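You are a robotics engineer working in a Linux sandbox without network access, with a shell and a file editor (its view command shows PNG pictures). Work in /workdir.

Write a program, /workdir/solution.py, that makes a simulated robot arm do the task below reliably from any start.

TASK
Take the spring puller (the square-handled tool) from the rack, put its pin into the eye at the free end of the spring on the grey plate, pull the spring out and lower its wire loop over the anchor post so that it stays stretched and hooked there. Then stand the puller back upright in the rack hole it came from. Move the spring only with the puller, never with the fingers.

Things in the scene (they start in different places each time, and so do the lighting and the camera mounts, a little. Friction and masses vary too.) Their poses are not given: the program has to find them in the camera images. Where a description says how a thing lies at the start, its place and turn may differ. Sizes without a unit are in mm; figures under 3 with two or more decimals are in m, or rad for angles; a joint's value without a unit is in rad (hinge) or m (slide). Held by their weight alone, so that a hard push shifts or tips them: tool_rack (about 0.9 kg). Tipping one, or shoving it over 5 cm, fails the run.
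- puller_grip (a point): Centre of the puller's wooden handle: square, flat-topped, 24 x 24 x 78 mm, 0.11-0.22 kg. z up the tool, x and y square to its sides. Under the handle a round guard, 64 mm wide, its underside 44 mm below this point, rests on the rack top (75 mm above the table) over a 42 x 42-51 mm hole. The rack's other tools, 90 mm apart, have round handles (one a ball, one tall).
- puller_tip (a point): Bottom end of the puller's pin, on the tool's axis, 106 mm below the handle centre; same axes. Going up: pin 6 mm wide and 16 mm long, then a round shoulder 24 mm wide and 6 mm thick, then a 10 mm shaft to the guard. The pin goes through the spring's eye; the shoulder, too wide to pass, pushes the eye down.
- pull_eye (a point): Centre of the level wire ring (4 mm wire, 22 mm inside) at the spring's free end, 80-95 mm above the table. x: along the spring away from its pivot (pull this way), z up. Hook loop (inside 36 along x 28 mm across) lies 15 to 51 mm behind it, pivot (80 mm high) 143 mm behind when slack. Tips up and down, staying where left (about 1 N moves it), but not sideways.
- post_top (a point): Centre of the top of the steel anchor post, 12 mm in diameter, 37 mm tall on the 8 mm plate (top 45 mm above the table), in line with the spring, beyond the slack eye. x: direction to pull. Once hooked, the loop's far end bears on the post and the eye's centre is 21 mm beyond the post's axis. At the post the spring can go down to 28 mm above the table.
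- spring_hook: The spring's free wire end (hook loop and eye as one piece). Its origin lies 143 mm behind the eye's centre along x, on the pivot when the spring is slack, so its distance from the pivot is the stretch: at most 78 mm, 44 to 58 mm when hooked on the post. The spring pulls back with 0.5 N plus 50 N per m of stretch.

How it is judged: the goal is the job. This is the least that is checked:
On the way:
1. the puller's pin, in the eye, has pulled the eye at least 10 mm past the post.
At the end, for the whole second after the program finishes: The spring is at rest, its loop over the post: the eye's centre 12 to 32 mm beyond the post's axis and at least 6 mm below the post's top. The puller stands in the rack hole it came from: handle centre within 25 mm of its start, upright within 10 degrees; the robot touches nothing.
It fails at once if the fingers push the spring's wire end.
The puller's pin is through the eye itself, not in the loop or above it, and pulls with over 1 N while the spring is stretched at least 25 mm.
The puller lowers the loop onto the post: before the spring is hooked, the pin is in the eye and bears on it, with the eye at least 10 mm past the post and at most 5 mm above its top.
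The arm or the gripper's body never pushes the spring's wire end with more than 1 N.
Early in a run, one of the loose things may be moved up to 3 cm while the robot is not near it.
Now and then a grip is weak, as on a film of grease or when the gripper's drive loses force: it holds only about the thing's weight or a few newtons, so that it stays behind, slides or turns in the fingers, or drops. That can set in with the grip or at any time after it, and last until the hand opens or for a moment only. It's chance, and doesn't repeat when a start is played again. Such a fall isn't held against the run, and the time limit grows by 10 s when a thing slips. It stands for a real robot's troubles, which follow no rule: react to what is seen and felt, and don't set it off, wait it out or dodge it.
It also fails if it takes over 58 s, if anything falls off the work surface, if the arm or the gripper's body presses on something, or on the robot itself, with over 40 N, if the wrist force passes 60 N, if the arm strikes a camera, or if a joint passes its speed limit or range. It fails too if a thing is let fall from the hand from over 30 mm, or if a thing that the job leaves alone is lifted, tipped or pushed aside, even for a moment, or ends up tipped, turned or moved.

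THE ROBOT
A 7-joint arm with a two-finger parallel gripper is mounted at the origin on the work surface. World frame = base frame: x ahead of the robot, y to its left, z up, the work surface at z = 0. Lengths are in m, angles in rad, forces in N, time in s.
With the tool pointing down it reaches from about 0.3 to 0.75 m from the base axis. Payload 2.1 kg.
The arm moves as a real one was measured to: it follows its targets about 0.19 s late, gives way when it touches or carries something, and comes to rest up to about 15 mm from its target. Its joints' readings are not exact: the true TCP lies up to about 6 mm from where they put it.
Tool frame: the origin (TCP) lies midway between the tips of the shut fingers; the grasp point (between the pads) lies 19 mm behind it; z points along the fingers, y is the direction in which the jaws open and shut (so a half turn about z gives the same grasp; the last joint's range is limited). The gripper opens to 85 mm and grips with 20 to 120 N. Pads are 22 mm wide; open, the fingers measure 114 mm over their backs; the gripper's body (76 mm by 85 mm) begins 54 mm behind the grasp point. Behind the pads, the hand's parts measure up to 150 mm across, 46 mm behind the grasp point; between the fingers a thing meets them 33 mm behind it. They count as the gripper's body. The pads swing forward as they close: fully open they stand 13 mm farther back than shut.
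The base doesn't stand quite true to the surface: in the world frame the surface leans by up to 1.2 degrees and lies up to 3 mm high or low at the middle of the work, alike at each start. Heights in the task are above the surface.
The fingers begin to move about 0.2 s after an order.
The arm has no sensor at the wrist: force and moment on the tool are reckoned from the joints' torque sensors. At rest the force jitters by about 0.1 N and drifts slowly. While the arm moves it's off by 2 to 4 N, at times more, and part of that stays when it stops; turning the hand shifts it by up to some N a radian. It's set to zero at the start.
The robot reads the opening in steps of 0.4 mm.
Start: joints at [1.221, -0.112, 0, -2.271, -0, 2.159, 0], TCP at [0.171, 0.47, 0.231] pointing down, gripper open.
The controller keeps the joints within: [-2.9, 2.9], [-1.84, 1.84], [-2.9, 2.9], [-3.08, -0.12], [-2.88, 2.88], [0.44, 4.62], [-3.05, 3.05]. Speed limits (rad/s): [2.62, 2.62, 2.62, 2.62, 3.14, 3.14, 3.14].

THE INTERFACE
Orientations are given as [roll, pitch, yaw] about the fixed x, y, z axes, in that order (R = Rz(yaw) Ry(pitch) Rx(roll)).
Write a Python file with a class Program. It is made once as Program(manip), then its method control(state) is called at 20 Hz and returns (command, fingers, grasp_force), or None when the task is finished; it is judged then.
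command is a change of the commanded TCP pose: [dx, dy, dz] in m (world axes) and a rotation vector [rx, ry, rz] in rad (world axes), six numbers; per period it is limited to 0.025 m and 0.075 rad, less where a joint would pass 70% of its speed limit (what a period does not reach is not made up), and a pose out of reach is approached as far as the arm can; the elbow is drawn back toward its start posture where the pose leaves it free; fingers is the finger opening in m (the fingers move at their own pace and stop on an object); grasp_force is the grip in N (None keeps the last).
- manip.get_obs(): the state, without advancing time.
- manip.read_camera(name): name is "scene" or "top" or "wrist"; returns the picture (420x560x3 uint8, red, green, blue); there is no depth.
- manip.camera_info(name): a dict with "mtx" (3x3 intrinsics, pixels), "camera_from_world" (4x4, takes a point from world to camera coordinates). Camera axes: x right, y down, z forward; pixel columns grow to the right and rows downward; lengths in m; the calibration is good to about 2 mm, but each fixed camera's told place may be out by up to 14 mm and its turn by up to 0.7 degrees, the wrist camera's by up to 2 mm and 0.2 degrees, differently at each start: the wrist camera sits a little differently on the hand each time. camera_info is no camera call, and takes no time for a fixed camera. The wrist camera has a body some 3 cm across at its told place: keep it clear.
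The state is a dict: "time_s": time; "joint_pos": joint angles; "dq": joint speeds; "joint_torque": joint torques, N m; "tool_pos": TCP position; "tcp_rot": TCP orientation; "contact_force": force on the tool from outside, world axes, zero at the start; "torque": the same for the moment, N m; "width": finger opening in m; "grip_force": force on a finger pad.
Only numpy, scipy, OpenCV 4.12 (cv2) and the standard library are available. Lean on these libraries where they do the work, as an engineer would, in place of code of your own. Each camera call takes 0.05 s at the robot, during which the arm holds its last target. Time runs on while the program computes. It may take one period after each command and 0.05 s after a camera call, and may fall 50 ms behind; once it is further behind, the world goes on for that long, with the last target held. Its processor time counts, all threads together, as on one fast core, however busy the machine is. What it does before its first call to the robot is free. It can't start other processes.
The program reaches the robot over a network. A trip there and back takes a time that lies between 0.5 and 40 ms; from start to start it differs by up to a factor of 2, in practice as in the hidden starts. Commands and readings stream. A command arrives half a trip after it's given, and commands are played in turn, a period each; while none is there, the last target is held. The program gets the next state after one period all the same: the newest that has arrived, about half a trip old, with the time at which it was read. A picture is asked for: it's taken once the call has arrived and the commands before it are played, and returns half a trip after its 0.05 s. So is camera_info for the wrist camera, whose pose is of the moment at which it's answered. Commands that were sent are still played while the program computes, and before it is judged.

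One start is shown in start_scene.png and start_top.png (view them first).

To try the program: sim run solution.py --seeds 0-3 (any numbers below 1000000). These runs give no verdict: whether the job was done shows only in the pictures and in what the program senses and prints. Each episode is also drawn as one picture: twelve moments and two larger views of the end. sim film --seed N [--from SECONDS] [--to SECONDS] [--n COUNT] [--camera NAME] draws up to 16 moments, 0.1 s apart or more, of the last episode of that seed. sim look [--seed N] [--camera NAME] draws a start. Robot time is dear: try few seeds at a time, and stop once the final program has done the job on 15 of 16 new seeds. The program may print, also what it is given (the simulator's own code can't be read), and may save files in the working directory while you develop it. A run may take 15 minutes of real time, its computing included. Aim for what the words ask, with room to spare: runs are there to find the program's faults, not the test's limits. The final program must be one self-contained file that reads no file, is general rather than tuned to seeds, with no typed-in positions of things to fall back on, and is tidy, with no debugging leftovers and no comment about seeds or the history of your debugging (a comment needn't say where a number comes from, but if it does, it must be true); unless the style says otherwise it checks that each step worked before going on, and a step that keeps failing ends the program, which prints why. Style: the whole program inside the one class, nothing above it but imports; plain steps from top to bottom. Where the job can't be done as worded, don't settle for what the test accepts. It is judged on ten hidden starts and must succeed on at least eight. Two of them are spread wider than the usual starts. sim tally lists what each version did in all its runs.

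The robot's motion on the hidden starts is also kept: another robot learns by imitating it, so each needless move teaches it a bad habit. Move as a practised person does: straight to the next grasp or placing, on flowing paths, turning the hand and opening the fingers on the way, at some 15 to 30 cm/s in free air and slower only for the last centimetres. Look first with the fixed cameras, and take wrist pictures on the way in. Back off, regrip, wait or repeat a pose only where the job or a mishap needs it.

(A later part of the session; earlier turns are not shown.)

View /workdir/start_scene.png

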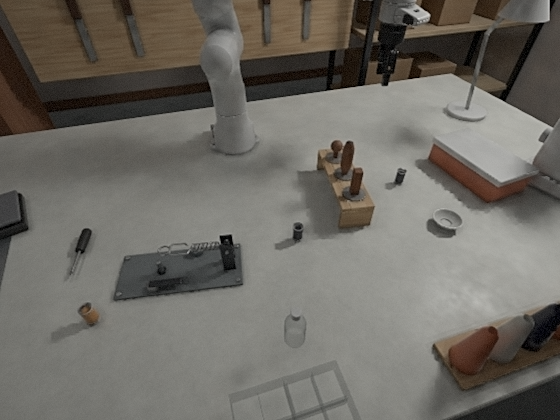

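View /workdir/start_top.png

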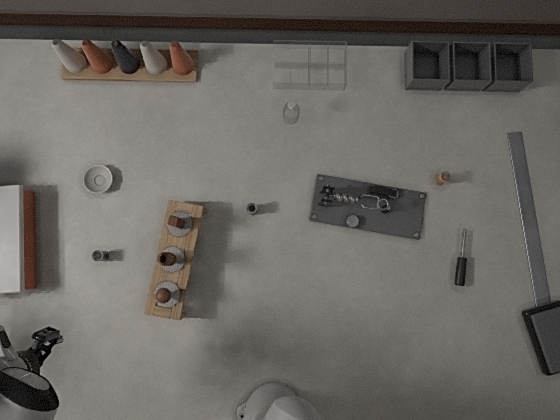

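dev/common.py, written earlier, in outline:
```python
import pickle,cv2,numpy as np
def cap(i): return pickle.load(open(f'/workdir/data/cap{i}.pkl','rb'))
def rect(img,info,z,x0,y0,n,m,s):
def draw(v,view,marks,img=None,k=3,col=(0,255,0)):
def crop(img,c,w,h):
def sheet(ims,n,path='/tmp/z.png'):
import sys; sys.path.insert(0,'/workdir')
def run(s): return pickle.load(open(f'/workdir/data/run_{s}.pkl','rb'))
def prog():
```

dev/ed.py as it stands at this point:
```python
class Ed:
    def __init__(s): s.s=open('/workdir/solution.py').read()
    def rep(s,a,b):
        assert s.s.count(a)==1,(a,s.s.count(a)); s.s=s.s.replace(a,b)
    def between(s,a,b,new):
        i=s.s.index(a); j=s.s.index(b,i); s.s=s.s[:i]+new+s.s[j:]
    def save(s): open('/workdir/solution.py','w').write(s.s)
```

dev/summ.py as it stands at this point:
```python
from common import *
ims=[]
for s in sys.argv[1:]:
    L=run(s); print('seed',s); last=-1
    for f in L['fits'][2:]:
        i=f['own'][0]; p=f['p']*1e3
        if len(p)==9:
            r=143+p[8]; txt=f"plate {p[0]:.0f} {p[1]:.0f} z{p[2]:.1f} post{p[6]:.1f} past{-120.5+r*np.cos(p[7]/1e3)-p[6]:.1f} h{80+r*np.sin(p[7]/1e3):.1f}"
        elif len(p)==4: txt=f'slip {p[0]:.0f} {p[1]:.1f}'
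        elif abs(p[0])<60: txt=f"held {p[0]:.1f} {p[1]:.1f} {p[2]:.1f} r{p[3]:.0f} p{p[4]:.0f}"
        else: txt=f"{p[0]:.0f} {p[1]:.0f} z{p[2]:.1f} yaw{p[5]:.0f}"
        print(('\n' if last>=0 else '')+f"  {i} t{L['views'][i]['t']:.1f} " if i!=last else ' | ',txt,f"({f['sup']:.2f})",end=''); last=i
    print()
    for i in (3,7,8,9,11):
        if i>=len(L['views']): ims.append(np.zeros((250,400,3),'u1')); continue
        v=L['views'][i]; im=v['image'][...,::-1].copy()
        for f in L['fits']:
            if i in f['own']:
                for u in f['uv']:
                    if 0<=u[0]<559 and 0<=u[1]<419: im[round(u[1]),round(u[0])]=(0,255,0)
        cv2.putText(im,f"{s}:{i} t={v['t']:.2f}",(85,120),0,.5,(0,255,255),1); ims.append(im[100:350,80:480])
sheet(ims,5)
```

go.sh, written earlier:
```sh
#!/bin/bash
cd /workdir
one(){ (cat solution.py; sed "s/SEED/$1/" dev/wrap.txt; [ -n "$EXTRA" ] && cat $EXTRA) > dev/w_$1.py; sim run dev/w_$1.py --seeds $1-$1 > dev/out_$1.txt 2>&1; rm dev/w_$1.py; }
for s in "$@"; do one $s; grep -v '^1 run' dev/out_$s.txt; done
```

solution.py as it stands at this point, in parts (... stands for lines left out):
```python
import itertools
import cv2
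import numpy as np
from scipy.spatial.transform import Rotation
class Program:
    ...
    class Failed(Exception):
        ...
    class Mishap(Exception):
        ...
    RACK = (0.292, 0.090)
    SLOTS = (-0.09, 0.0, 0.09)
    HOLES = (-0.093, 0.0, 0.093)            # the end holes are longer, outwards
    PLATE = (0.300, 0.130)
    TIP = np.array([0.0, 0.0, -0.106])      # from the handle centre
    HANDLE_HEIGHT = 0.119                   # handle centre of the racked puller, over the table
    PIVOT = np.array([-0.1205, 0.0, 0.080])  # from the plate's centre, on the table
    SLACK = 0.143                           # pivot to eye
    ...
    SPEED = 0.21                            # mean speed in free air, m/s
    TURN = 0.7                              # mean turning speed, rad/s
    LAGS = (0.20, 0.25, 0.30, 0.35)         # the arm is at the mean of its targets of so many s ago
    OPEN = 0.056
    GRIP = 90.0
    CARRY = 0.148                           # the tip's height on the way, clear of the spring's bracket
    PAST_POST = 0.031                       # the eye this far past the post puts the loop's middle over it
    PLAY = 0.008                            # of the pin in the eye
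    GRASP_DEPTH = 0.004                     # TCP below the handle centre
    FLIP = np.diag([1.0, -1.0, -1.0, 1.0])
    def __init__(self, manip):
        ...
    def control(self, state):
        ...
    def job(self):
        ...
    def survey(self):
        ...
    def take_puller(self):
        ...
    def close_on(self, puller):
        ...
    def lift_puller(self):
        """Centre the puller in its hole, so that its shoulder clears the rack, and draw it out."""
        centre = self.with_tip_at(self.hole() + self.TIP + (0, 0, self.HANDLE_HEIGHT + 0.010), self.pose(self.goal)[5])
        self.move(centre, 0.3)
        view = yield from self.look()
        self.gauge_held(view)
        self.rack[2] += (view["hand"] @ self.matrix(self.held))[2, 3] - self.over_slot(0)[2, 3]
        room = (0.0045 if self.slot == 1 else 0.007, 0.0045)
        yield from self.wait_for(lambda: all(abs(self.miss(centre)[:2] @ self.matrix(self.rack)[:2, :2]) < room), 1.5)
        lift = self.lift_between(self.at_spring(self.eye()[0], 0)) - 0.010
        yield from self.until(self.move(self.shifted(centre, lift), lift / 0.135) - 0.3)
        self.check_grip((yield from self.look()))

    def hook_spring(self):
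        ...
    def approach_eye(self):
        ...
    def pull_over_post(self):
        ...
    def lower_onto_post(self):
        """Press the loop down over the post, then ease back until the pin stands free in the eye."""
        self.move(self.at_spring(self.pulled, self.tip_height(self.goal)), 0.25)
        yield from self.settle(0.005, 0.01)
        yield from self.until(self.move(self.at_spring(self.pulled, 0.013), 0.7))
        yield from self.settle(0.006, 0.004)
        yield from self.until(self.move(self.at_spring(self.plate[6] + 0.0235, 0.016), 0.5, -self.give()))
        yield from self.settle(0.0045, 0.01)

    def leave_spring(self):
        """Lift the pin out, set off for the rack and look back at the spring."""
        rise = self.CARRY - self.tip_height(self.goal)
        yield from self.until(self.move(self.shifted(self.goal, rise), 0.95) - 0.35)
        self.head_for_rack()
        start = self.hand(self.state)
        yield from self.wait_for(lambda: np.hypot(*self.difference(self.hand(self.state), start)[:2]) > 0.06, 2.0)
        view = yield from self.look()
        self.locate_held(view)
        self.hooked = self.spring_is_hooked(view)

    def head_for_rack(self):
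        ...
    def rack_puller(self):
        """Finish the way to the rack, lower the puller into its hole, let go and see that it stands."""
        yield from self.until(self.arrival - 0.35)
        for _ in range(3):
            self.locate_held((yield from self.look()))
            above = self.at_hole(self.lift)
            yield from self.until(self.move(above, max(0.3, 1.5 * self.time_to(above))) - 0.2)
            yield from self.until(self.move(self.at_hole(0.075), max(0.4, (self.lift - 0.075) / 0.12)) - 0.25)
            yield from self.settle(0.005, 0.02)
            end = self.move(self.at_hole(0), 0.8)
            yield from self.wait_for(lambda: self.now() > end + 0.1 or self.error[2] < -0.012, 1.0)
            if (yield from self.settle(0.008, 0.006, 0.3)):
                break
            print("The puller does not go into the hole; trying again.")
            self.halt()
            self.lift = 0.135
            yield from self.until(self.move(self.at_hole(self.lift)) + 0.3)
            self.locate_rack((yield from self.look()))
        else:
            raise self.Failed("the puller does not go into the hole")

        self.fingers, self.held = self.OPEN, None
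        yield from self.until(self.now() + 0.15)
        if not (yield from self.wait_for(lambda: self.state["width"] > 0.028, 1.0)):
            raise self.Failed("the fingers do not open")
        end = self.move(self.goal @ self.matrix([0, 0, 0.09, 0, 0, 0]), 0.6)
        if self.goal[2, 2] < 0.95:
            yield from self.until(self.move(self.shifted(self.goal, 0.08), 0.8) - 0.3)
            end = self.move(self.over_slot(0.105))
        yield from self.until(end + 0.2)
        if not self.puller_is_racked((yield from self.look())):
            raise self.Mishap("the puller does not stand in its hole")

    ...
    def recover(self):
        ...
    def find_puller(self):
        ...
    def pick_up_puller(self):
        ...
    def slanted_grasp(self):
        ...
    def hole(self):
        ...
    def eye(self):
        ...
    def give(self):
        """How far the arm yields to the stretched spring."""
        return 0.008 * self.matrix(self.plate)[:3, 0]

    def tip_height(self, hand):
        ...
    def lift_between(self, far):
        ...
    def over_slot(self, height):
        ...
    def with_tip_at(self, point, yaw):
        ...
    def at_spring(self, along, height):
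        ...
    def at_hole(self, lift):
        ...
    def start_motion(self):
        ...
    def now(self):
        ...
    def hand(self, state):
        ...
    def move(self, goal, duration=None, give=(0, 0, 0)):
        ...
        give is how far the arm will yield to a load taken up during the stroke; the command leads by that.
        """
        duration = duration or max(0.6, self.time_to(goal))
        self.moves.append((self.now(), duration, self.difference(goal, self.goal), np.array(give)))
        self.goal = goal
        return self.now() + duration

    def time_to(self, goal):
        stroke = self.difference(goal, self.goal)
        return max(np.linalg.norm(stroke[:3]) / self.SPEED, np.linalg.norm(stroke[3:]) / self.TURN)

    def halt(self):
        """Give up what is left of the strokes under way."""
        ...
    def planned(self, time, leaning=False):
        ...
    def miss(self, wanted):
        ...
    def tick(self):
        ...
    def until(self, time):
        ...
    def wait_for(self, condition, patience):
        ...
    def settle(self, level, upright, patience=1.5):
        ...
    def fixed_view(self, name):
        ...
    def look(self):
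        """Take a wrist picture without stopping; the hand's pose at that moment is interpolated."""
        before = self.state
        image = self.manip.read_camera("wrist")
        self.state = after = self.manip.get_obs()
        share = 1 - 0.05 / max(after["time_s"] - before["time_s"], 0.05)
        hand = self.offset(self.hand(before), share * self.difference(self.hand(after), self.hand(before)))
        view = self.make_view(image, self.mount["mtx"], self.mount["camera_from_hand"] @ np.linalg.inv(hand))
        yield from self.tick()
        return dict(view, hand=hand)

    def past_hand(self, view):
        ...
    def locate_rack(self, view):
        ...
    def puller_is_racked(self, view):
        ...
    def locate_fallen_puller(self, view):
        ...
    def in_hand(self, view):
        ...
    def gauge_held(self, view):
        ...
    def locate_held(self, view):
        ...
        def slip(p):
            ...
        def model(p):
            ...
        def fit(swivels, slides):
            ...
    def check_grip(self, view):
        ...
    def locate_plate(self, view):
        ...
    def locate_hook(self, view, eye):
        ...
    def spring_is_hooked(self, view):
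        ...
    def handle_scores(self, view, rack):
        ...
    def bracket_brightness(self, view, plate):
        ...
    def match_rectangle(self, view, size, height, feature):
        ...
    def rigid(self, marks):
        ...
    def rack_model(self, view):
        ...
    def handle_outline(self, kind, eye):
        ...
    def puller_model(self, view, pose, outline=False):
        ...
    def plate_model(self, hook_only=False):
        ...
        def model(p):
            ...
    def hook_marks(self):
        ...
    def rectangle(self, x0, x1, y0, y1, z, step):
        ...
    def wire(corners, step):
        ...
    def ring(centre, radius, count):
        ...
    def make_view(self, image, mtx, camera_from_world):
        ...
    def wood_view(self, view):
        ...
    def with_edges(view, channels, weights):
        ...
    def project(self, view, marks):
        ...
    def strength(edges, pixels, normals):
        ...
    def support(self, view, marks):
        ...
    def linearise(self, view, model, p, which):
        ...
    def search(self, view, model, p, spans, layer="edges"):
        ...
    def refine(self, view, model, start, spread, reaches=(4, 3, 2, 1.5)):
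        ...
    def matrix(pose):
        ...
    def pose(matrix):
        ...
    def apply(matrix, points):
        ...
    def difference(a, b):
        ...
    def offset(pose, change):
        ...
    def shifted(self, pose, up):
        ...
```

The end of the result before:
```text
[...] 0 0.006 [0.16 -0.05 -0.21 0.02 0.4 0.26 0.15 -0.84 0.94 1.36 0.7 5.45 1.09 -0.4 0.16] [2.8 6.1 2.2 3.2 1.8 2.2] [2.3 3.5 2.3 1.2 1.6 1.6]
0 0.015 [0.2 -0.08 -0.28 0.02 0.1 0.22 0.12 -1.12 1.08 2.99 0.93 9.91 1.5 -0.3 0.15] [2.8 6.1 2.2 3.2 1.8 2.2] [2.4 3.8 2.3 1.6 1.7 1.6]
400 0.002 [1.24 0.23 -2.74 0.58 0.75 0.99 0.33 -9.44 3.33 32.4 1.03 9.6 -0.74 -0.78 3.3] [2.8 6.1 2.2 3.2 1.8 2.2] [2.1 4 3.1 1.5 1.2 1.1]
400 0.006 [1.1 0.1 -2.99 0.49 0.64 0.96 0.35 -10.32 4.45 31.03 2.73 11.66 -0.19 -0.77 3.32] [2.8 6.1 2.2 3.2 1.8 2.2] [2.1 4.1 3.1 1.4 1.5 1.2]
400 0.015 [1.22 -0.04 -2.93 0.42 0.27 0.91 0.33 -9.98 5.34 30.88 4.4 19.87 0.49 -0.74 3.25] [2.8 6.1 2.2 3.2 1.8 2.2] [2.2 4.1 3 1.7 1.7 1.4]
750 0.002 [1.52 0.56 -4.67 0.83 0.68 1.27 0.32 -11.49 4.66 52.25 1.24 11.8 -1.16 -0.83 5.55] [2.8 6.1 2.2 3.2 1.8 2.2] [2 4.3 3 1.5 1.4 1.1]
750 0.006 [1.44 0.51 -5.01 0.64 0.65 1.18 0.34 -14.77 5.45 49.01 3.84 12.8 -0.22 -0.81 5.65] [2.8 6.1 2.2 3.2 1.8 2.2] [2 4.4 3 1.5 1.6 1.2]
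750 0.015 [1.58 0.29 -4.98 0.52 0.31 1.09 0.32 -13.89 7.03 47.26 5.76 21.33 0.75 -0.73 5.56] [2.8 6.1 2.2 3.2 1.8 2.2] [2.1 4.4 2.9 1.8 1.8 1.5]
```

```bash
cd /workdir/dev; cat > dr.py <<'E'
from common import *
g=prog()
for s in sys.argv[1:]:
    L=run(s); T=[(st['time_s'],(g.hand(st)@g.shifted(g.matrix(h),-.106))[:3,3],st) for st,pl,tr,go,h,*_ in L['ticks'] if h is not None]
    V=[v for v in L['views'] if v['name']=='wrist' and v['held'] is not None]
    g.rack=V[1]['rack']; g.slot=V[1]['slot']; Rk=g.matrix(g.rack)[:2,:2]; hole=g.hole()
    def at(P,zs,f): return [np.round(f(next(p for p in P if p[2]>z))*1e3).astype(int).tolist() for z in zs]
    P=[p for t,p,_ in T]
    print(s,'slot',g.slot,'rack out (along,across)',at(P,hole[2]+np.array([0,.025,.038,.05,.062]),lambda p:(p-hole)[:2]@Rk),end=' ')
    Q=P[::-1]; print('in',at(Q,hole[2]+np.array([.075,.06,.045]),lambda p:(p-hole)[:2]@Rk))
    pl=V[4]['plate']; M=np.linalg.inv(g.matrix(pl)); Q=[g.apply(M,p)-[pl[6],0,0] for p in P]; Q=[q for q in Q if abs(q[1])<.03 and abs(q[0])<.06]
    k=np.argmin([q[2] for q in Q]); e=-.1205+.143-pl[6]
    print('      eye in',at(Q[:k][::-1],[.1,.09,.08],lambda p:p[:2]-[e,0]),'over post',at(Q[:k][::-1],[.04,.03,.02],lambda p:p[:2]-[.039,0]),'low',round(Q[k][2]*1e3,1),'out',at(Q[k:],[.018,.022,.027,.033],lambda p:p[:2]-[.021,0]),
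      'Fpeak t',[round(t,1) for t,p,st in T if np.linalg.norm(st['contact_force'])>8.5])
E
python3 dr.py 9 13 14 15 16 17; python3 dr.py 7 8 10 11 12
```

```text
9 slot 0 rack out (along,across) [[3, -2], [4, 3], [4, 5], [5, 6], [5, 7]] in [[-2, 1], [-1, 1], [-2, 1]]
      eye in [[0, -3], [-1, -1], [-2, -1]] over post [[-4, -2], [-3, -2], [-1, -2]] low 10.6 out [[5, 5], [5, 6], [4, 6], [4, 7]] Fpeak t []
13 slot 0 rack out (along,across) [[0, -2], [1, 2], [2, 3], [3, 3], [4, 4]] in [[1, 0], [1, 0], [0, 0]]
      eye in [[-2, -3], [-3, -1], [-3, 0]] over post [[-5, -1], [-3, 0], [-2, 0]] low 11.3 out [[6, 4], [6, 5], [6, 6], [7, 6]] Fpeak t [3.7]
14 slot 0 rack out (along,across) [[2, -3], [0, 3], [1, 4], [1, 5], [2, 6]] in [[-2, 1], [0, 1], [0, 1]]
      eye in [[39, -1], [41, 0], [41, 0]] over post [[-21, -2], [-22, -3], [-19, -4]] low 10.9 out [[5, 2], [6, 4], [6, 4], [6, 4]] Fpeak t [5.2, 16.4]
15 slot 1 rack out (along,across) [[2, -2], [4, 3], [4, 3], [4, 4], [3, 5]] in [[-2, -4], [-2, -4], [-3, -3]]
      eye in [[-2, 1], [-2, 0], [-2, -1]] over post [[-2, -1], [1, 0], [1, 0]] low 11.4 out [[4, 6], [3, 7], [3, 7], [2, 7]] Fpeak t [3.5]
16 slot 1 rack out (along,across) [[-3, 1], [2, 2], [3, 3], [4, 4], [4, 6]] in [[-7, 1], [-5, 0], [-4, 0]]
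      eye in [[-1, -1], [-2, -1], [-1, -1]] over post [[-2, -3], [1, -2], [1, -2]] low 10.8 out [[4, 5], [3, 6], [3, 7], [2, 7]] Fpeak t [4.0]
17 slot 0 rack out (along,across) [[-2, -2], [2, 4], [3, 6], [3, 6], [3, 7]] in [[-1, -2], [0, -1], [0, -1]]
      eye in [[-2, -1], [-2, 2], [-2, 2]] over post [[-2, 0], [-3, 0], [-2, 0]] low 11.6 out [[8, 4], [8, 6], [8, 6], [8, 7]] Fpeak t [4.0]
7 slot 2 rack out (along,across) [[-3, -3], [0, 2], [0, 5], [0, 6], [-1, 6]] in [[-4, -4], [-4, -3], [-5, -2]]
      eye in [[-1, -1], [-2, 2], [-3, 0]] over post [[-3, -1], [-1, 0], [-1, 1]] low 11.2 out [[3, 1], [4, 4], [3, 5], [3, 5]] Fpeak t [3.9]
8 slot 0 rack out (along,across) [[3, -5], [5, 0], [5, 1], [5, 2], [4, 3]] in [[4, -1], [3, -2], [2, -1]]
      eye in [[1, -1], [0, 2], [0, 1]] over post [[-3, 1], [-4, 0], [-4, 1]] low 10.5 out [[5, 1], [7, 4], [7, 4], [7, 4]] Fpeak t [3.2, 8.9, 8.9, 9.0, 9.0, 9.5, 9.5, 9.6, 9.6, 9.7, 10.0, 10.0, 10.1]
10 slot 2 rack out (along,across) [[-6, 3], [-1, 8], [0, 9], [0, 9], [-2, 8]] in [[-2, -5], [-2, -5], [-3, -4]]
      eye in [[-4, -2], [-3, 2], [-3, 1]] over post [[-3, -1], [-1, 0], [0, 0]] low 11.6 out [[6, 5], [6, 7], [6, 7], [6, 8]] Fpeak t []
11 slot 1 rack out (along,across) [[0, 2], [4, 5], [4, 7], [4, 8], [4, 10]] in [[-6, 2], [-6, 2], [-7, 2]]
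      eye in [[2, -1], [2, -2], [0, 0]] over post [[-1, 0], [1, 1], [1, 1]] low 10.5 out [[3, 4], [3, 5], [3, 5], [3, 4]] Fpeak t [3.5]
12 slot 0 rack out (along,across) [[3, -3], [7, 1], [7, 2], [8, 3], [9, 5]] in [[4, 3], [2, 2], [2, 2]]
      eye in [[-3, 3], [-4, 2], [-4, 1]] over post [[-3, -1], [-1, 0], [0, 1]] low 10.7 out [[6, 6], [6, 7], [5, 8], [6, 8]] Fpeak t [3.0]
```

```bash
cd /workdir/dev; cat > dr2.py <<'E'
from common import *
g=prog()
for s in sys.argv[1:]:
    L=run(s); T=[(st['time_s'],(g.hand(st)@g.shifted(g.matrix(h),-.106))[:3,3],st,tr,go) for st,pl,tr,go,h,*_ in L['ticks'] if h is not None]
    z=np.array([t[1][2] for t in T]); far=np.array([np.linalg.norm(t[1][:2]-T[0][1][:2])>.15 for t in T])
    k2=int(np.argmin(np.where(far,z,9)))
    for name,k,dz in(('rack',3,.035),('eye ',k2-5,.028)):
        j=k+int(np.argmax(z[k:]>z[k:k+8].min()+dz)); st=T[k][2]; q=st['joint_pos']
        d=T[j][1]-T[k][1]; b=np.arctan2(T[k][1][1],T[k][1][0]); rot=g.difference(g.hand(T[j][2]),g.hand(st))[3:]
        u=np.array([[np.cos(b),np.sin(b)],[-np.sin(b),np.cos(b)]]); e=(T[j][1]-(T[j][4]@g.shifted(g.matrix(L['ticks'][-40][4] if L['ticks'][-40][4] is not None else np.zeros(6)),0))[:3,3])
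        print(s,name,'bearing %.2f wrist %.2f'%(b,st['tcp_rot'][2]+q[6]),'drift rad/tan',np.round(u@d[:2]*1e3,1),'rot',np.round(u@rot[:2]*1e3),'q',np.round(q,2),'dq',np.round(T[j][2]['dq'],2))
E
python3 dr2.py 7 8 9 10 11 12 13 15 16 17 | sort -k2,2 -s
```

```text
7 eye  bearing -0.38 wrist -0.44 drift rad/tan [0.4 13.3] rot [-11 -30] q [-0.31 0.48 -0.09 -1.78 0.07 2.23 -0.24] dq [0 -0.29 0 0.1 -0.02 -0.39 0.02]
8 eye  bearing -0.51 wrist -0.57 drift rad/tan [-4.6 8.8] rot [-16 -39] q [-0.4 0.44 -0.13 -1.85 0.08 2.28 -0.77] dq [-0.01 -0.27 0.02 0.06 -0.03 -0.33 0.02]
9 eye  bearing -0.39 wrist -0.41 drift rad/tan [0.4 14.1] rot [18 -30] q [-0.23 0.28 -0.16 -2.09 0.04 2.32 -0.6] dq [-0.04 -0.35 0.02 0.07 -0.04 -0.37 0.02]
10 eye  bearing -0.42 wrist -0.46 drift rad/tan [5.2 10.3] rot [-13 -26] q [-0.37 0.62 -0.07 -1.55 0.06 2.15 -0.22] dq [0 -0.3 0 0.04 -0.04 -0.3 0.02]
11 eye  bearing -0.61 wrist -0.63 drift rad/tan [-1.4 14.3] rot [9 -24] q [-0.42 0.08 -0.2 -2.37 0.02 2.43 -0.3] dq [-0.04 -0.37 0.05 0.14 -0.05 -0.51 0.04]
12 eye  bearing -0.49 wrist -0.55 drift rad/tan [4.1 11.6] rot [-13 -30] q [-0.4 0.51 -0.11 -1.73 0.08 2.22 -0.33] dq [-0 -0.31 -0 0.04 -0.06 -0.3 0.03]
13 eye  bearing -0.46 wrist -0.51 drift rad/tan [3 10.1] rot [-12 -27] q [-0.38 0.54 -0.11 -1.66 0.08 2.16 -0.33] dq [-0 -0.3 -0 0.05 -0.05 -0.33 0.02]
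15 eye  bearing -0.46 wrist -0.49 drift rad/tan [4.4 16] rot [11 -21] q [-0.33 0.35 -0.13 -1.97 0.06 2.28 -0.16] dq [-0.02 -0.31 0.02 0.11 -0.05 -0.4 0.04]
16 eye  bearing -0.30 wrist -0.34 drift rad/tan [5.8 16.9] rot [10 -25] q [-0.2 0.41 -0.11 -1.87 0.05 2.24 -0.22] dq [-0 -0.3 0 0.09 -0.04 -0.36 0.03]
17 eye  bearing -0.61 wrist -0.66 drift rad/tan [2 9.8] rot [-11 -27] q [-0.53 0.59 -0.09 -1.6 0.08 2.17 -0.54] dq [-0 -0.3 -0 0.04 -0.05 -0.3 0.02]
7 rack bearing 0.25 wrist 0.21 drift rad/tan [7.3 5.5] rot [19 -18] q [0.43 0.28 -0.18 -2.09 0.06 2.36 0.48] dq [-0.04 -0.36 0.03 0.21 -0.03 -0.55 0]
8 rack bearing 0.54 wrist 0.55 drift rad/tan [3.8 4.4] rot [13 -8] q [0.71 0.08 -0.16 -2.38 -0 2.45 0.39] dq [-0.05 -0.42 0.04 0.23 0 -0.63 -0]
9 rack bearing 0.39 wrist 0.39 drift rad/tan [0.1 6.4] rot [15 5] q [0.6 0.12 -0.2 -2.31 0.02 2.41 -0.04] dq [-0.06 -0.35 0.05 0.19 -0 -0.53 0.01]
10 rack bearing 0.36 wrist 0.29 drift rad/tan [6.8 1.9] rot [10 -21] q [0.53 0.5 -0.19 -1.76 0.12 2.23 0.74] dq [-0.04 -0.32 0.03 0.2 -0.09 -0.49 0.05]
11 rack bearing 0.31 wrist 0.33 drift rad/tan [5.5 4.1] rot [11 -6] q [0.53 -0.03 -0.22 -2.5 -0.02 2.47 0.13] dq [-0.07 -0.43 0.08 0.26 0 -0.67 -0]
12 rack bearing 0.54 wrist 0.55 drift rad/tan [5.7 4] rot [12 -8] q [0.72 0.06 -0.16 -2.39 -0 2.44 0.44] dq [-0.05 -0.4 0.05 0.25 -0 -0.64 0.01]
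13 rack bearing 0.33 wrist 0.38 drift rad/tan [3.1 2] rot [1 13] q [0.56 -0.1 -0.23 -2.58 -0.06 2.47 -0.04] dq [-0.08 -0.37 0.09 0.24 -0 -0.61 -0]
15 rack bearing 0.56 wrist 0.54 drift rad/tan [4.1 5.6] rot [14 -7] q [0.7 0.37 -0.14 -1.93 0.05 2.29 0.28] dq [-0.03 -0.29 0.02 0.18 0 -0.46 -0]
16 rack bearing 0.34 wrist 0.34 drift rad/tan [5.5 1.7] rot [11 7] q [0.54 0.13 -0.2 -2.3 0.01 2.41 0.01] dq [-0.05 -0.31 0.05 0.21 -0 -0.52 -0]
17 rack bearing 0.30 wrist 0.29 drift rad/tan [5.5 4.1] rot [16 -8] q [0.52 0.17 -0.21 -2.25 0.03 2.4 0.69] dq [-0.05 -0.34 0.05 0.18 -0.03 -0.5 0.03]
```

```bash
cd /workdir/dev; python3 - <<'E'
from ed import Ed
e=Ed()
e.rep('''        self.move(centre, 0.3)
''','''        self.move(centre, 0.3)
        self.lean(-0.004, -0.004)
''')
e.rep('''    def time_to(self''','''    def lean(self, outwards, leftwards=0):
        """Lead the command against the swerve that joint friction causes where the arm reverses."""
        x, y = self.goal[:2, 3] / np.hypot(*self.goal[:2, 3])
        self.move(self.goal, 0.3, (outwards * x - leftwards * y, outwards * y + leftwards * x, 0))

    def time_to(self''')
e.rep("return 0.008 * self.matrix(self.plate)","return 0.010 * self.matrix(self.plate)")
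e.rep('''        yield from self.until(self.move(self.at_spring(self.plate[6] + 0.0235, 0.016), 0.5, -self.give()))
        yield from self.settle(0.0045, 0.01)
''','''        self.lean(-0.003)
        yield from self.until(self.move(self.at_spring(self.plate[6] + 0.021, 0.016), 0.5, -self.give()) + 0.1)
        yield from self.settle(0.004, 0.01)
''')
e.rep('''        rise = self.CARRY - self.tip_height(self.goal)
''','''        rise = self.CARRY - self.tip_height(self.goal)
        self.lean(-0.003)
''')
e.rep('''            yield from self.until(self.move(self.at_hole(0.075)''','''            self.lean(0.002, 0.002)
            yield from self.until(self.move(self.at_hole(0.075)''')
e.save()
E
./go.sh 14 15 18 19 20 21| grep -v drawn; python3 summ.py 14 15 18 19 20 21 | grep -E "seed|past2[0-9].. h[23]"|cut -c1-20,80-;python3 dr.py 14 15 18 19 20 21
```

```text
seed 14: ran (17.72 s, 0.12 s of it while the program computed)
  peaks (forces smoothed over 0.04 s; joint_speed as a share of its limit): {'wrist_N': 10.74, 'joint_speed': 0.41}
seed 15: ran (17.7 s, 0.13 s of it while the program computed)
  peaks (forces smoothed over 0.04 s; joint_speed as a share of its limit): {'wrist_N': 7.22, 'joint_speed': 0.17}
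seed 18: ran (17.98 s, 0.13 s of it while the program computed)
  peaks (forces smoothed over 0.04 s; joint_speed as a share of its limit): {'wrist_N': 3.55, 'joint_speed': 0.22}
seed 19: ran (16.82 s, 0.09 s of it while the program computed)
  peaks (forces smoothed over 0.04 s; joint_speed as a share of its limit): {'wrist_N': 8.89, 'joint_speed': 0.18}
seed 20: ran (18.4 s, 0.07 s of it while the program computed)
  peaks (forces smoothed over 0.04 s; joint_speed as a share of its limit): {'wrist_N': 7.45, 'joint_speed': 0.31}
seed 21: ran (20.07 s, 0.23 s of it while the program computed)
  peaks (forces smoothed over 0.04 s; joint_speed as a share of its limit): {'wrist_N': 5.05, 'joint_speed': 0.38}
seed 14
  9 t12.1  slip -11 0.43) |  plate 503 -280 z2.8 post47.6 past20.7 h31.0 (0.38)
seed 15
  9 t12.1  slip 23 -0.43) |  plate 565 -178 z5.6 post45.1 past23.6 h36.7 (0.40)
seed 18
  9 t12.3  slip -18 0.45) |  plate 477 -182 z5.2 post50.7 past20.4 h33.7 (0.45)
seed 19
  9 t11.8  slip -13 0.34) |  plate 500 -129 z5.7 post46.4 past22.9 h32.9 (0.32)
seed 20
  9 t12.6  slip -5 -0.49) |  plate 514 -275 z3.8 post44.6 past21.2 h32.1 (0.57)
seed 21
  9 t13.8  slip -5 0.42) |  plate 610 -259 z4.1 post47.4 past21.4 h32.6 (0.37)
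14 slot 0 rack out (along,across) [[1, -3], [-2, 0], [-2, 1], [-1, 2], [-1, 3]] in [[-2, 2], [-1, 1], [-2, 1]]
      eye in [[-1, 0], [0, 0], [1, 0]] over post [[-2, -2], [-4, -2], [-4, -2]] low 11.2 out [[2, 1], [2, 1], [3, 2], [4, 2]] Fpeak t [3.8]
15 slot 1 rack out (along,across) [[2, -2], [2, -2], [2, -1], [1, 0], [0, 3]] in [[-1, -2], [-2, -2], [-2, -2]]
      eye in [[-1, 0], [-2, 0], [-2, -1]] over post [[0, -1], [2, -1], [3, -1]] low 11.1 out [[-2, 4], [-2, 6], [-2, 6], [-2, 5]] Fpeak t [3.6]
18 slot 1 rack out (along,across) [[0, 0], [3, -2], [3, -1], [3, -1], [2, 0]] in [[-2, 0], [-2, 0], [-2, 1]]
      eye in [[2, -2], [2, -3], [1, -2]] over post [[-3, -2], [-2, -1], [-1, -1]] low 10.5 out [[-1, 4], [-2, 5], [-2, 5], [-3, 4]] Fpeak t []
19 slot 2 rack out (along,across) [[-2, -2], [1, -2], [1, 0], [2, 1], [2, 2]] in [[0, 0], [0, 0], [-1, 0]]
      eye in [[2, -7], [1, 0], [1, 1]] over post [[-1, -1], [0, -1], [0, -1]] low 11.9 out [[-1, 1], [-2, 1], [-2, 0], [-3, -1]] Fpeak t [4.1]
20 slot 1 rack out (along,across) [[-3, -2], [2, 0], [2, 1], [2, 1], [2, 4]] in [[0, 1], [1, 1], [1, 1]]
      eye in [[0, -1], [-1, 2], [-1, 1]] over post [[-2, 2], [-3, 1], [-2, 1]] low 11.0 out [[1, 3], [2, 5], [2, 6], [2, 5]] Fpeak t [3.9]
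21 slot 0 rack out (along,across) [[3, -4], [4, 0], [3, 1], [3, 1], [2, 2]] in [[1, 1], [0, 0], [0, -1]]
      eye in [[-3, -1], [-1, 1], [-1, 0]] over post [[-3, -1], [-1, 0], [0, 1]] low 10.9 out [[4, 3], [4, 5], [3, 6], [3, 5]] Fpeak t [3.9]
```

```bash
cd /workdir/dev; python3 summ.py 15 19 21; cat > pl.py <<'E'
from common import *
ims=[];k=2
for a in sys.argv[1:]:
    s,i=a.split(':'); i=int(i); L=run(s)
    im=cv2.resize(L['views'][i]['image'][...,::-1],None,fx=k,fy=k,interpolation=cv2.INTER_CUBIC); im=np.clip(im*1.3,0,255).astype('u1')
    for f in L['fits']:
        if i in f['own']:
            for u in f['uv']:
                if abs(u).max()<1000: cv2.circle(im,tuple(int(round(x*16)) for x in (u+.5)*k-.5),10,(0,255,0),-1,cv2.LINE_AA,4)
    ims.append(im[160:660,:1000])
sheet(ims,2)
E
python3 pl.py 15:6 15:7 15:9 19:6 19:7 19:9 21:6 21:7
```

View /tmp/z.png

```text
seed 15
  2 t1.8  519 329 z6.2 yaw176 (0.51)
  3 t2.2  517 330 z7.1 yaw185 (0.54) |  519 330 z126.4 yaw273 (0.57)
  4 t3.6  held -0.7 -1.4 1.7 r1 p-8 (0.46)
  5 t4.3  slip 2 0.9 (0.39)
  6 t6.3  slip -7 -0.4 (0.32) |  plate 569 -186 z1.6 post48.1 past-25.8 h86.5 (0.39)
  7 t7.0  slip -2 -0.3 (0.33) |  plate 566 -182 z4.5 post47.0 past-24.8 h89.1 (0.62)
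  8 t9.1  slip 16 -0.9 (0.38) |  plate 566 -182 z4.5 post47.0 past18.1 h68.5 (0.62)
  9 t12.1  slip 23 -0.3 (0.35) |  plate 565 -178 z5.6 post45.1 past19.2 h59.5 (0.43) |  plate 565 -178 z5.6 post45.1 past23.6 h36.7 (0.40)
  10 t13.6  slip 36 8.5 (0.42)
  11 t16.1  517 331 z6.3 yaw190 (0.47) |  519 327 z125.7 yaw238 (0.56)
seed 19
  2 t2.2  433 125 z3.5 yaw89 (0.54)
  3 t2.7  430 125 z3.4 yaw96 (0.56) |  522 134 z122.6 yaw181 (0.43)
  4 t4.1  held 0.7 -0.8 3.5 r4 p-15 (0.48)
  5 t4.8  slip 11 -0.1 (0.43)
  6 t5.6  slip 7 0.0 (0.44) |  plate 500 -132 z8.8 post44.1 past-21.8 h87.5 (0.35)
  7 t6.3  slip -11 0.2 (0.46) |  plate 499 -132 z3.5 post45.7 past-23.3 h86.9 (0.48)
  8 t9.0  slip 57 8.3 (0.38) |  plate 499 -132 z3.5 post45.7 past19.0 h76.1 (0.47)
  9 t11.8  slip -13 0.4 (0.44) |  plate 500 -129 z5.7 post46.4 past17.6 h63.8 (0.34) |  plate 500 -129 z5.7 post46.4 past22.9 h32.9 (0.32)
  10 t12.3  slip 48 9.9 (0.38)
  11 t15.3  429 126 z4.4 yaw101 (0.55) |  523 132 z123.3 yaw114 (0.50)
seed 21
  2 t1.9  482 379 z6.8 yaw10 (0.54)
  3 t2.3  482 378 z7.2 yaw10 (0.39) |  392 376 z126.2 yaw437 (0.45)
  4 t3.9  held 0.8 1.0 -0.5 r6 p-5 (0.45)
  5 t4.7  slip -5 -0.2 (0.42)
  6 t7.4  slip -4 -0.1 (0.42) |  plate 610 -258 z4.6 post46.8 past-24.7 h90.8 (0.41)
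  7 t8.2  slip -6 0.6 (0.44) |  plate 610 -258 z3.0 post48.1 past-25.9 h88.8 (0.50)
  8 t10.9  slip -6 0.7 (0.39) |  plate 610 -258 z3.0 post48.1 past19.7 h74.0 (0.49)
  9 t13.8  slip -5 0.7 (0.42) |  plate 610 -259 z4.1 post47.4 past19.6 h61.1 (0.42) |  plate 610 -259 z4.1 post47.4 past21.4 h32.6 (0.37)
  10 t16.0  slip 18 -0.2 (0.44)
  11 t18.5  482 378 z5.9 yaw10 (0.34) |  391 376 z124.7 yaw-13 (0.49)
```

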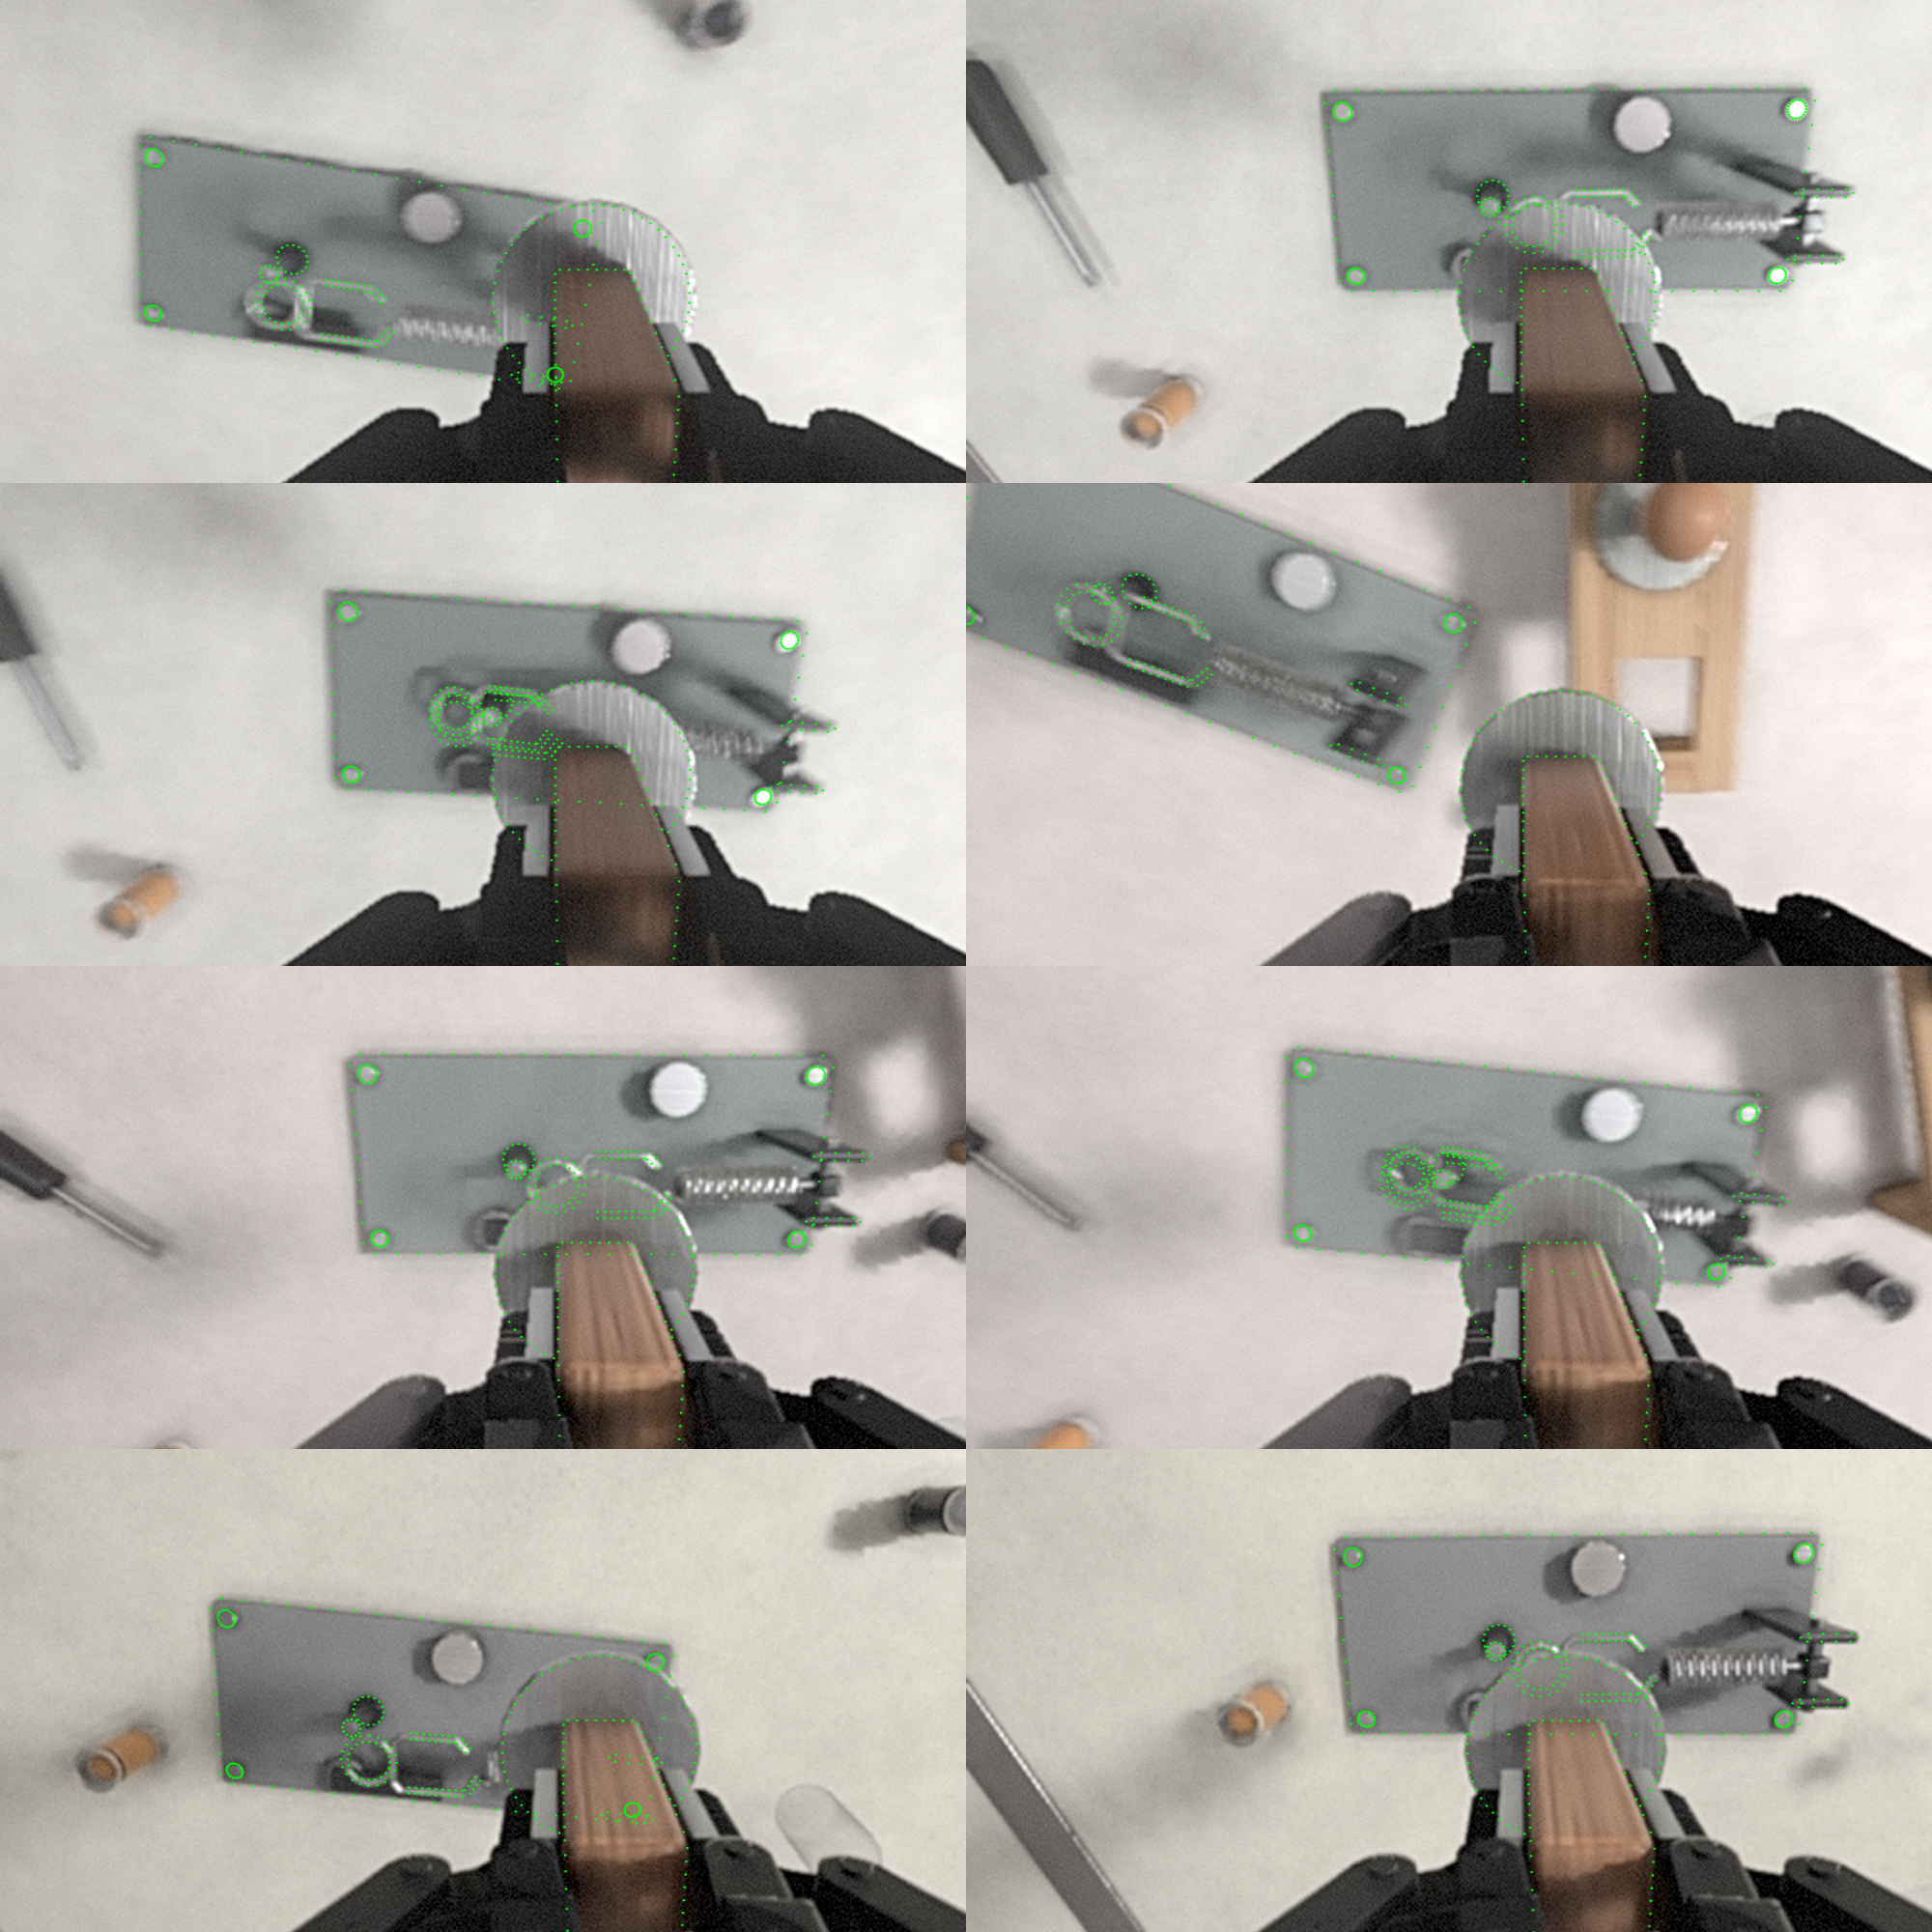

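```bash
cd /workdir/dev; python3 - <<'E'
from ed import Ed
e=Ed()
e.rep('''share = 1 - 0.05 / max(after["time_s"] - before["time_s"], 0.05)''','''share = 1 - 0.058 / (after["time_s"] - before["time_s"])    # of the way from one reading to the other''')
e.rep("[:2]) > 0.06, 2.0)","[:2]) > 0.025, 2.0)")
e.rep("self.lean(-0.003)\n        yield from self.until(self.move(self.at_spring(self.plate[6] + 0.021,","self.lean(-0.004)\n        yield from self.until(self.move(self.at_spring(self.plate[6] + 0.022,")
e.save()
E
cat > probe.txt <<'E'
    def probe(s,name,eye,plate=False):
        yield from s.until(s.now()+.5)
        v=yield from s.look()
        if plate: s.locate_plate(v)
        tip=s.apply(np.linalg.inv(s.matrix(s.plate))@v['hand']@s.matrix(s.held),s.TIP)
        ok=s.locate_hook(v,np.array([s.plate[6]+eye,0,.03])); print(name,ok,'tip',np.round((tip-[s.plate[6],0,0])*1e3,1),'eye',np.round((s.eye()-[s.plate[6],0,0])*1e3,1),np.round(s.state['contact_force'],1))
    def lower_onto_post(self):
        yield from self.until(self.move(self.at_spring(self.pulled, 0.013), 0.7))
        yield from self.probe('low',.031)
        self.lean(-0.004)
        yield from self.until(self.move(self.at_spring(self.plate[6] + 0.022, 0.016), 0.5, -self.give()) + 0.1)
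        yield from self.probe('released',.021)
        self.lean(-0.003)
        yield from self.until(self.move(self.at_spring(self.plate[6] + 0.022, 0.1), .8))
        yield from self.until(self.move(self.at_spring(self.plate[6] + 0.085, 0.1), .8))
        yield from self.probe('out',.021)
        yield from self.probe('out, plate refitted',.021,True)
        yield from self.until(self.now()+2)
        yield from self.probe('later',.021,True)
        raise self.Failed('probe over')
E
EXTRA=dev/probe.txt ./go.sh 15 18 14| grep -v drawn
```

```text
seed 15: ran (18.59 s, 0.09 s of it while the program computed)
  peaks (forces smoothed over 0.04 s; joint_speed as a share of its limit): {'wrist_N': 6.54, 'joint_speed': 0.17}
  printed:
    low True tip [38.9  0.3 11.3] eye [28.4  0.  26.4] [0.1 3.4 2.2]
    released True tip [21.8  0.5 15. ] eye [17.6  0.  25.9] [-1.3 -3.3 -0.1]
    out True tip [84.9 -0.5 99.7] eye [19.7  0.  28.2] [-1.3 -0.3 -1.1]
    out, plate refitted True tip [ 84.7   0.3 102.3] eye [20.5  0.  33. ] [-1.1 -0.7 -1.4]
    later True tip [ 85.8   0.6 102.4] eye [20.8  0.  33. ] [-0.9 -1.2 -1.2]
    Stopped: probe over
seed 18: ran (18.98 s, 0.08 s of it while the program computed)
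  peaks (forces smoothed over 0.04 s; joint_speed as a share of its limit): {'wrist_N': 3.58, 'joint_speed': 0.22}
  printed:
    low True tip [37.5  1.  11.1] eye [31.   0.  27.8] [2.3 5.1 0.5]
    released True tip [20.9  0.4 15.3] eye [20.2  0.  28.3] [ 1.1 -0.6 -1.9]
    out True tip [86.  -0.1 99.2] eye [20.8  0.  30.7] [ 1.8  0.1 -1.4]
    out, plate refitted True tip [ 84.3   1.  101.8] eye [21.   0.  35.4] [ 1.5 -0.7 -1.9]
    later True tip [ 84.7   0.8 102. ] eye [21.2  0.  36. ] [ 1.4 -0.4 -1.3]
    Stopped: probe over
seed 14: ran (18.84 s, 0.07 s of it while the program computed)
  peaks (forces smoothed over 0.04 s; joint_speed as a share of its limit): {'wrist_N': 5.6, 'joint_speed': 0.4}
  printed:
    low True tip [37.5  0.5 12.6] eye [28.6  0.  29.2] [-1.7  3.9 -2.2]
    released True tip [22.5  0.7 16.2] eye [21.   0.  30.6] [ 0.3 -0.1 -3.8]
    out True tip [85.1  1.2 98.7] eye [21.1  0.  27.1] [-0.3  1.2 -2.9]
    out, plate refitted True tip [ 85.4   0.4 103.9] eye [20.3  0.  31.4] [ 0.4  1.4 -3.9]
    later True tip [ 84.7   0.4 103. ] eye [20.1  0.  32.5] [ 0.5  0.8 -2.9]
    Stopped: probe over
```

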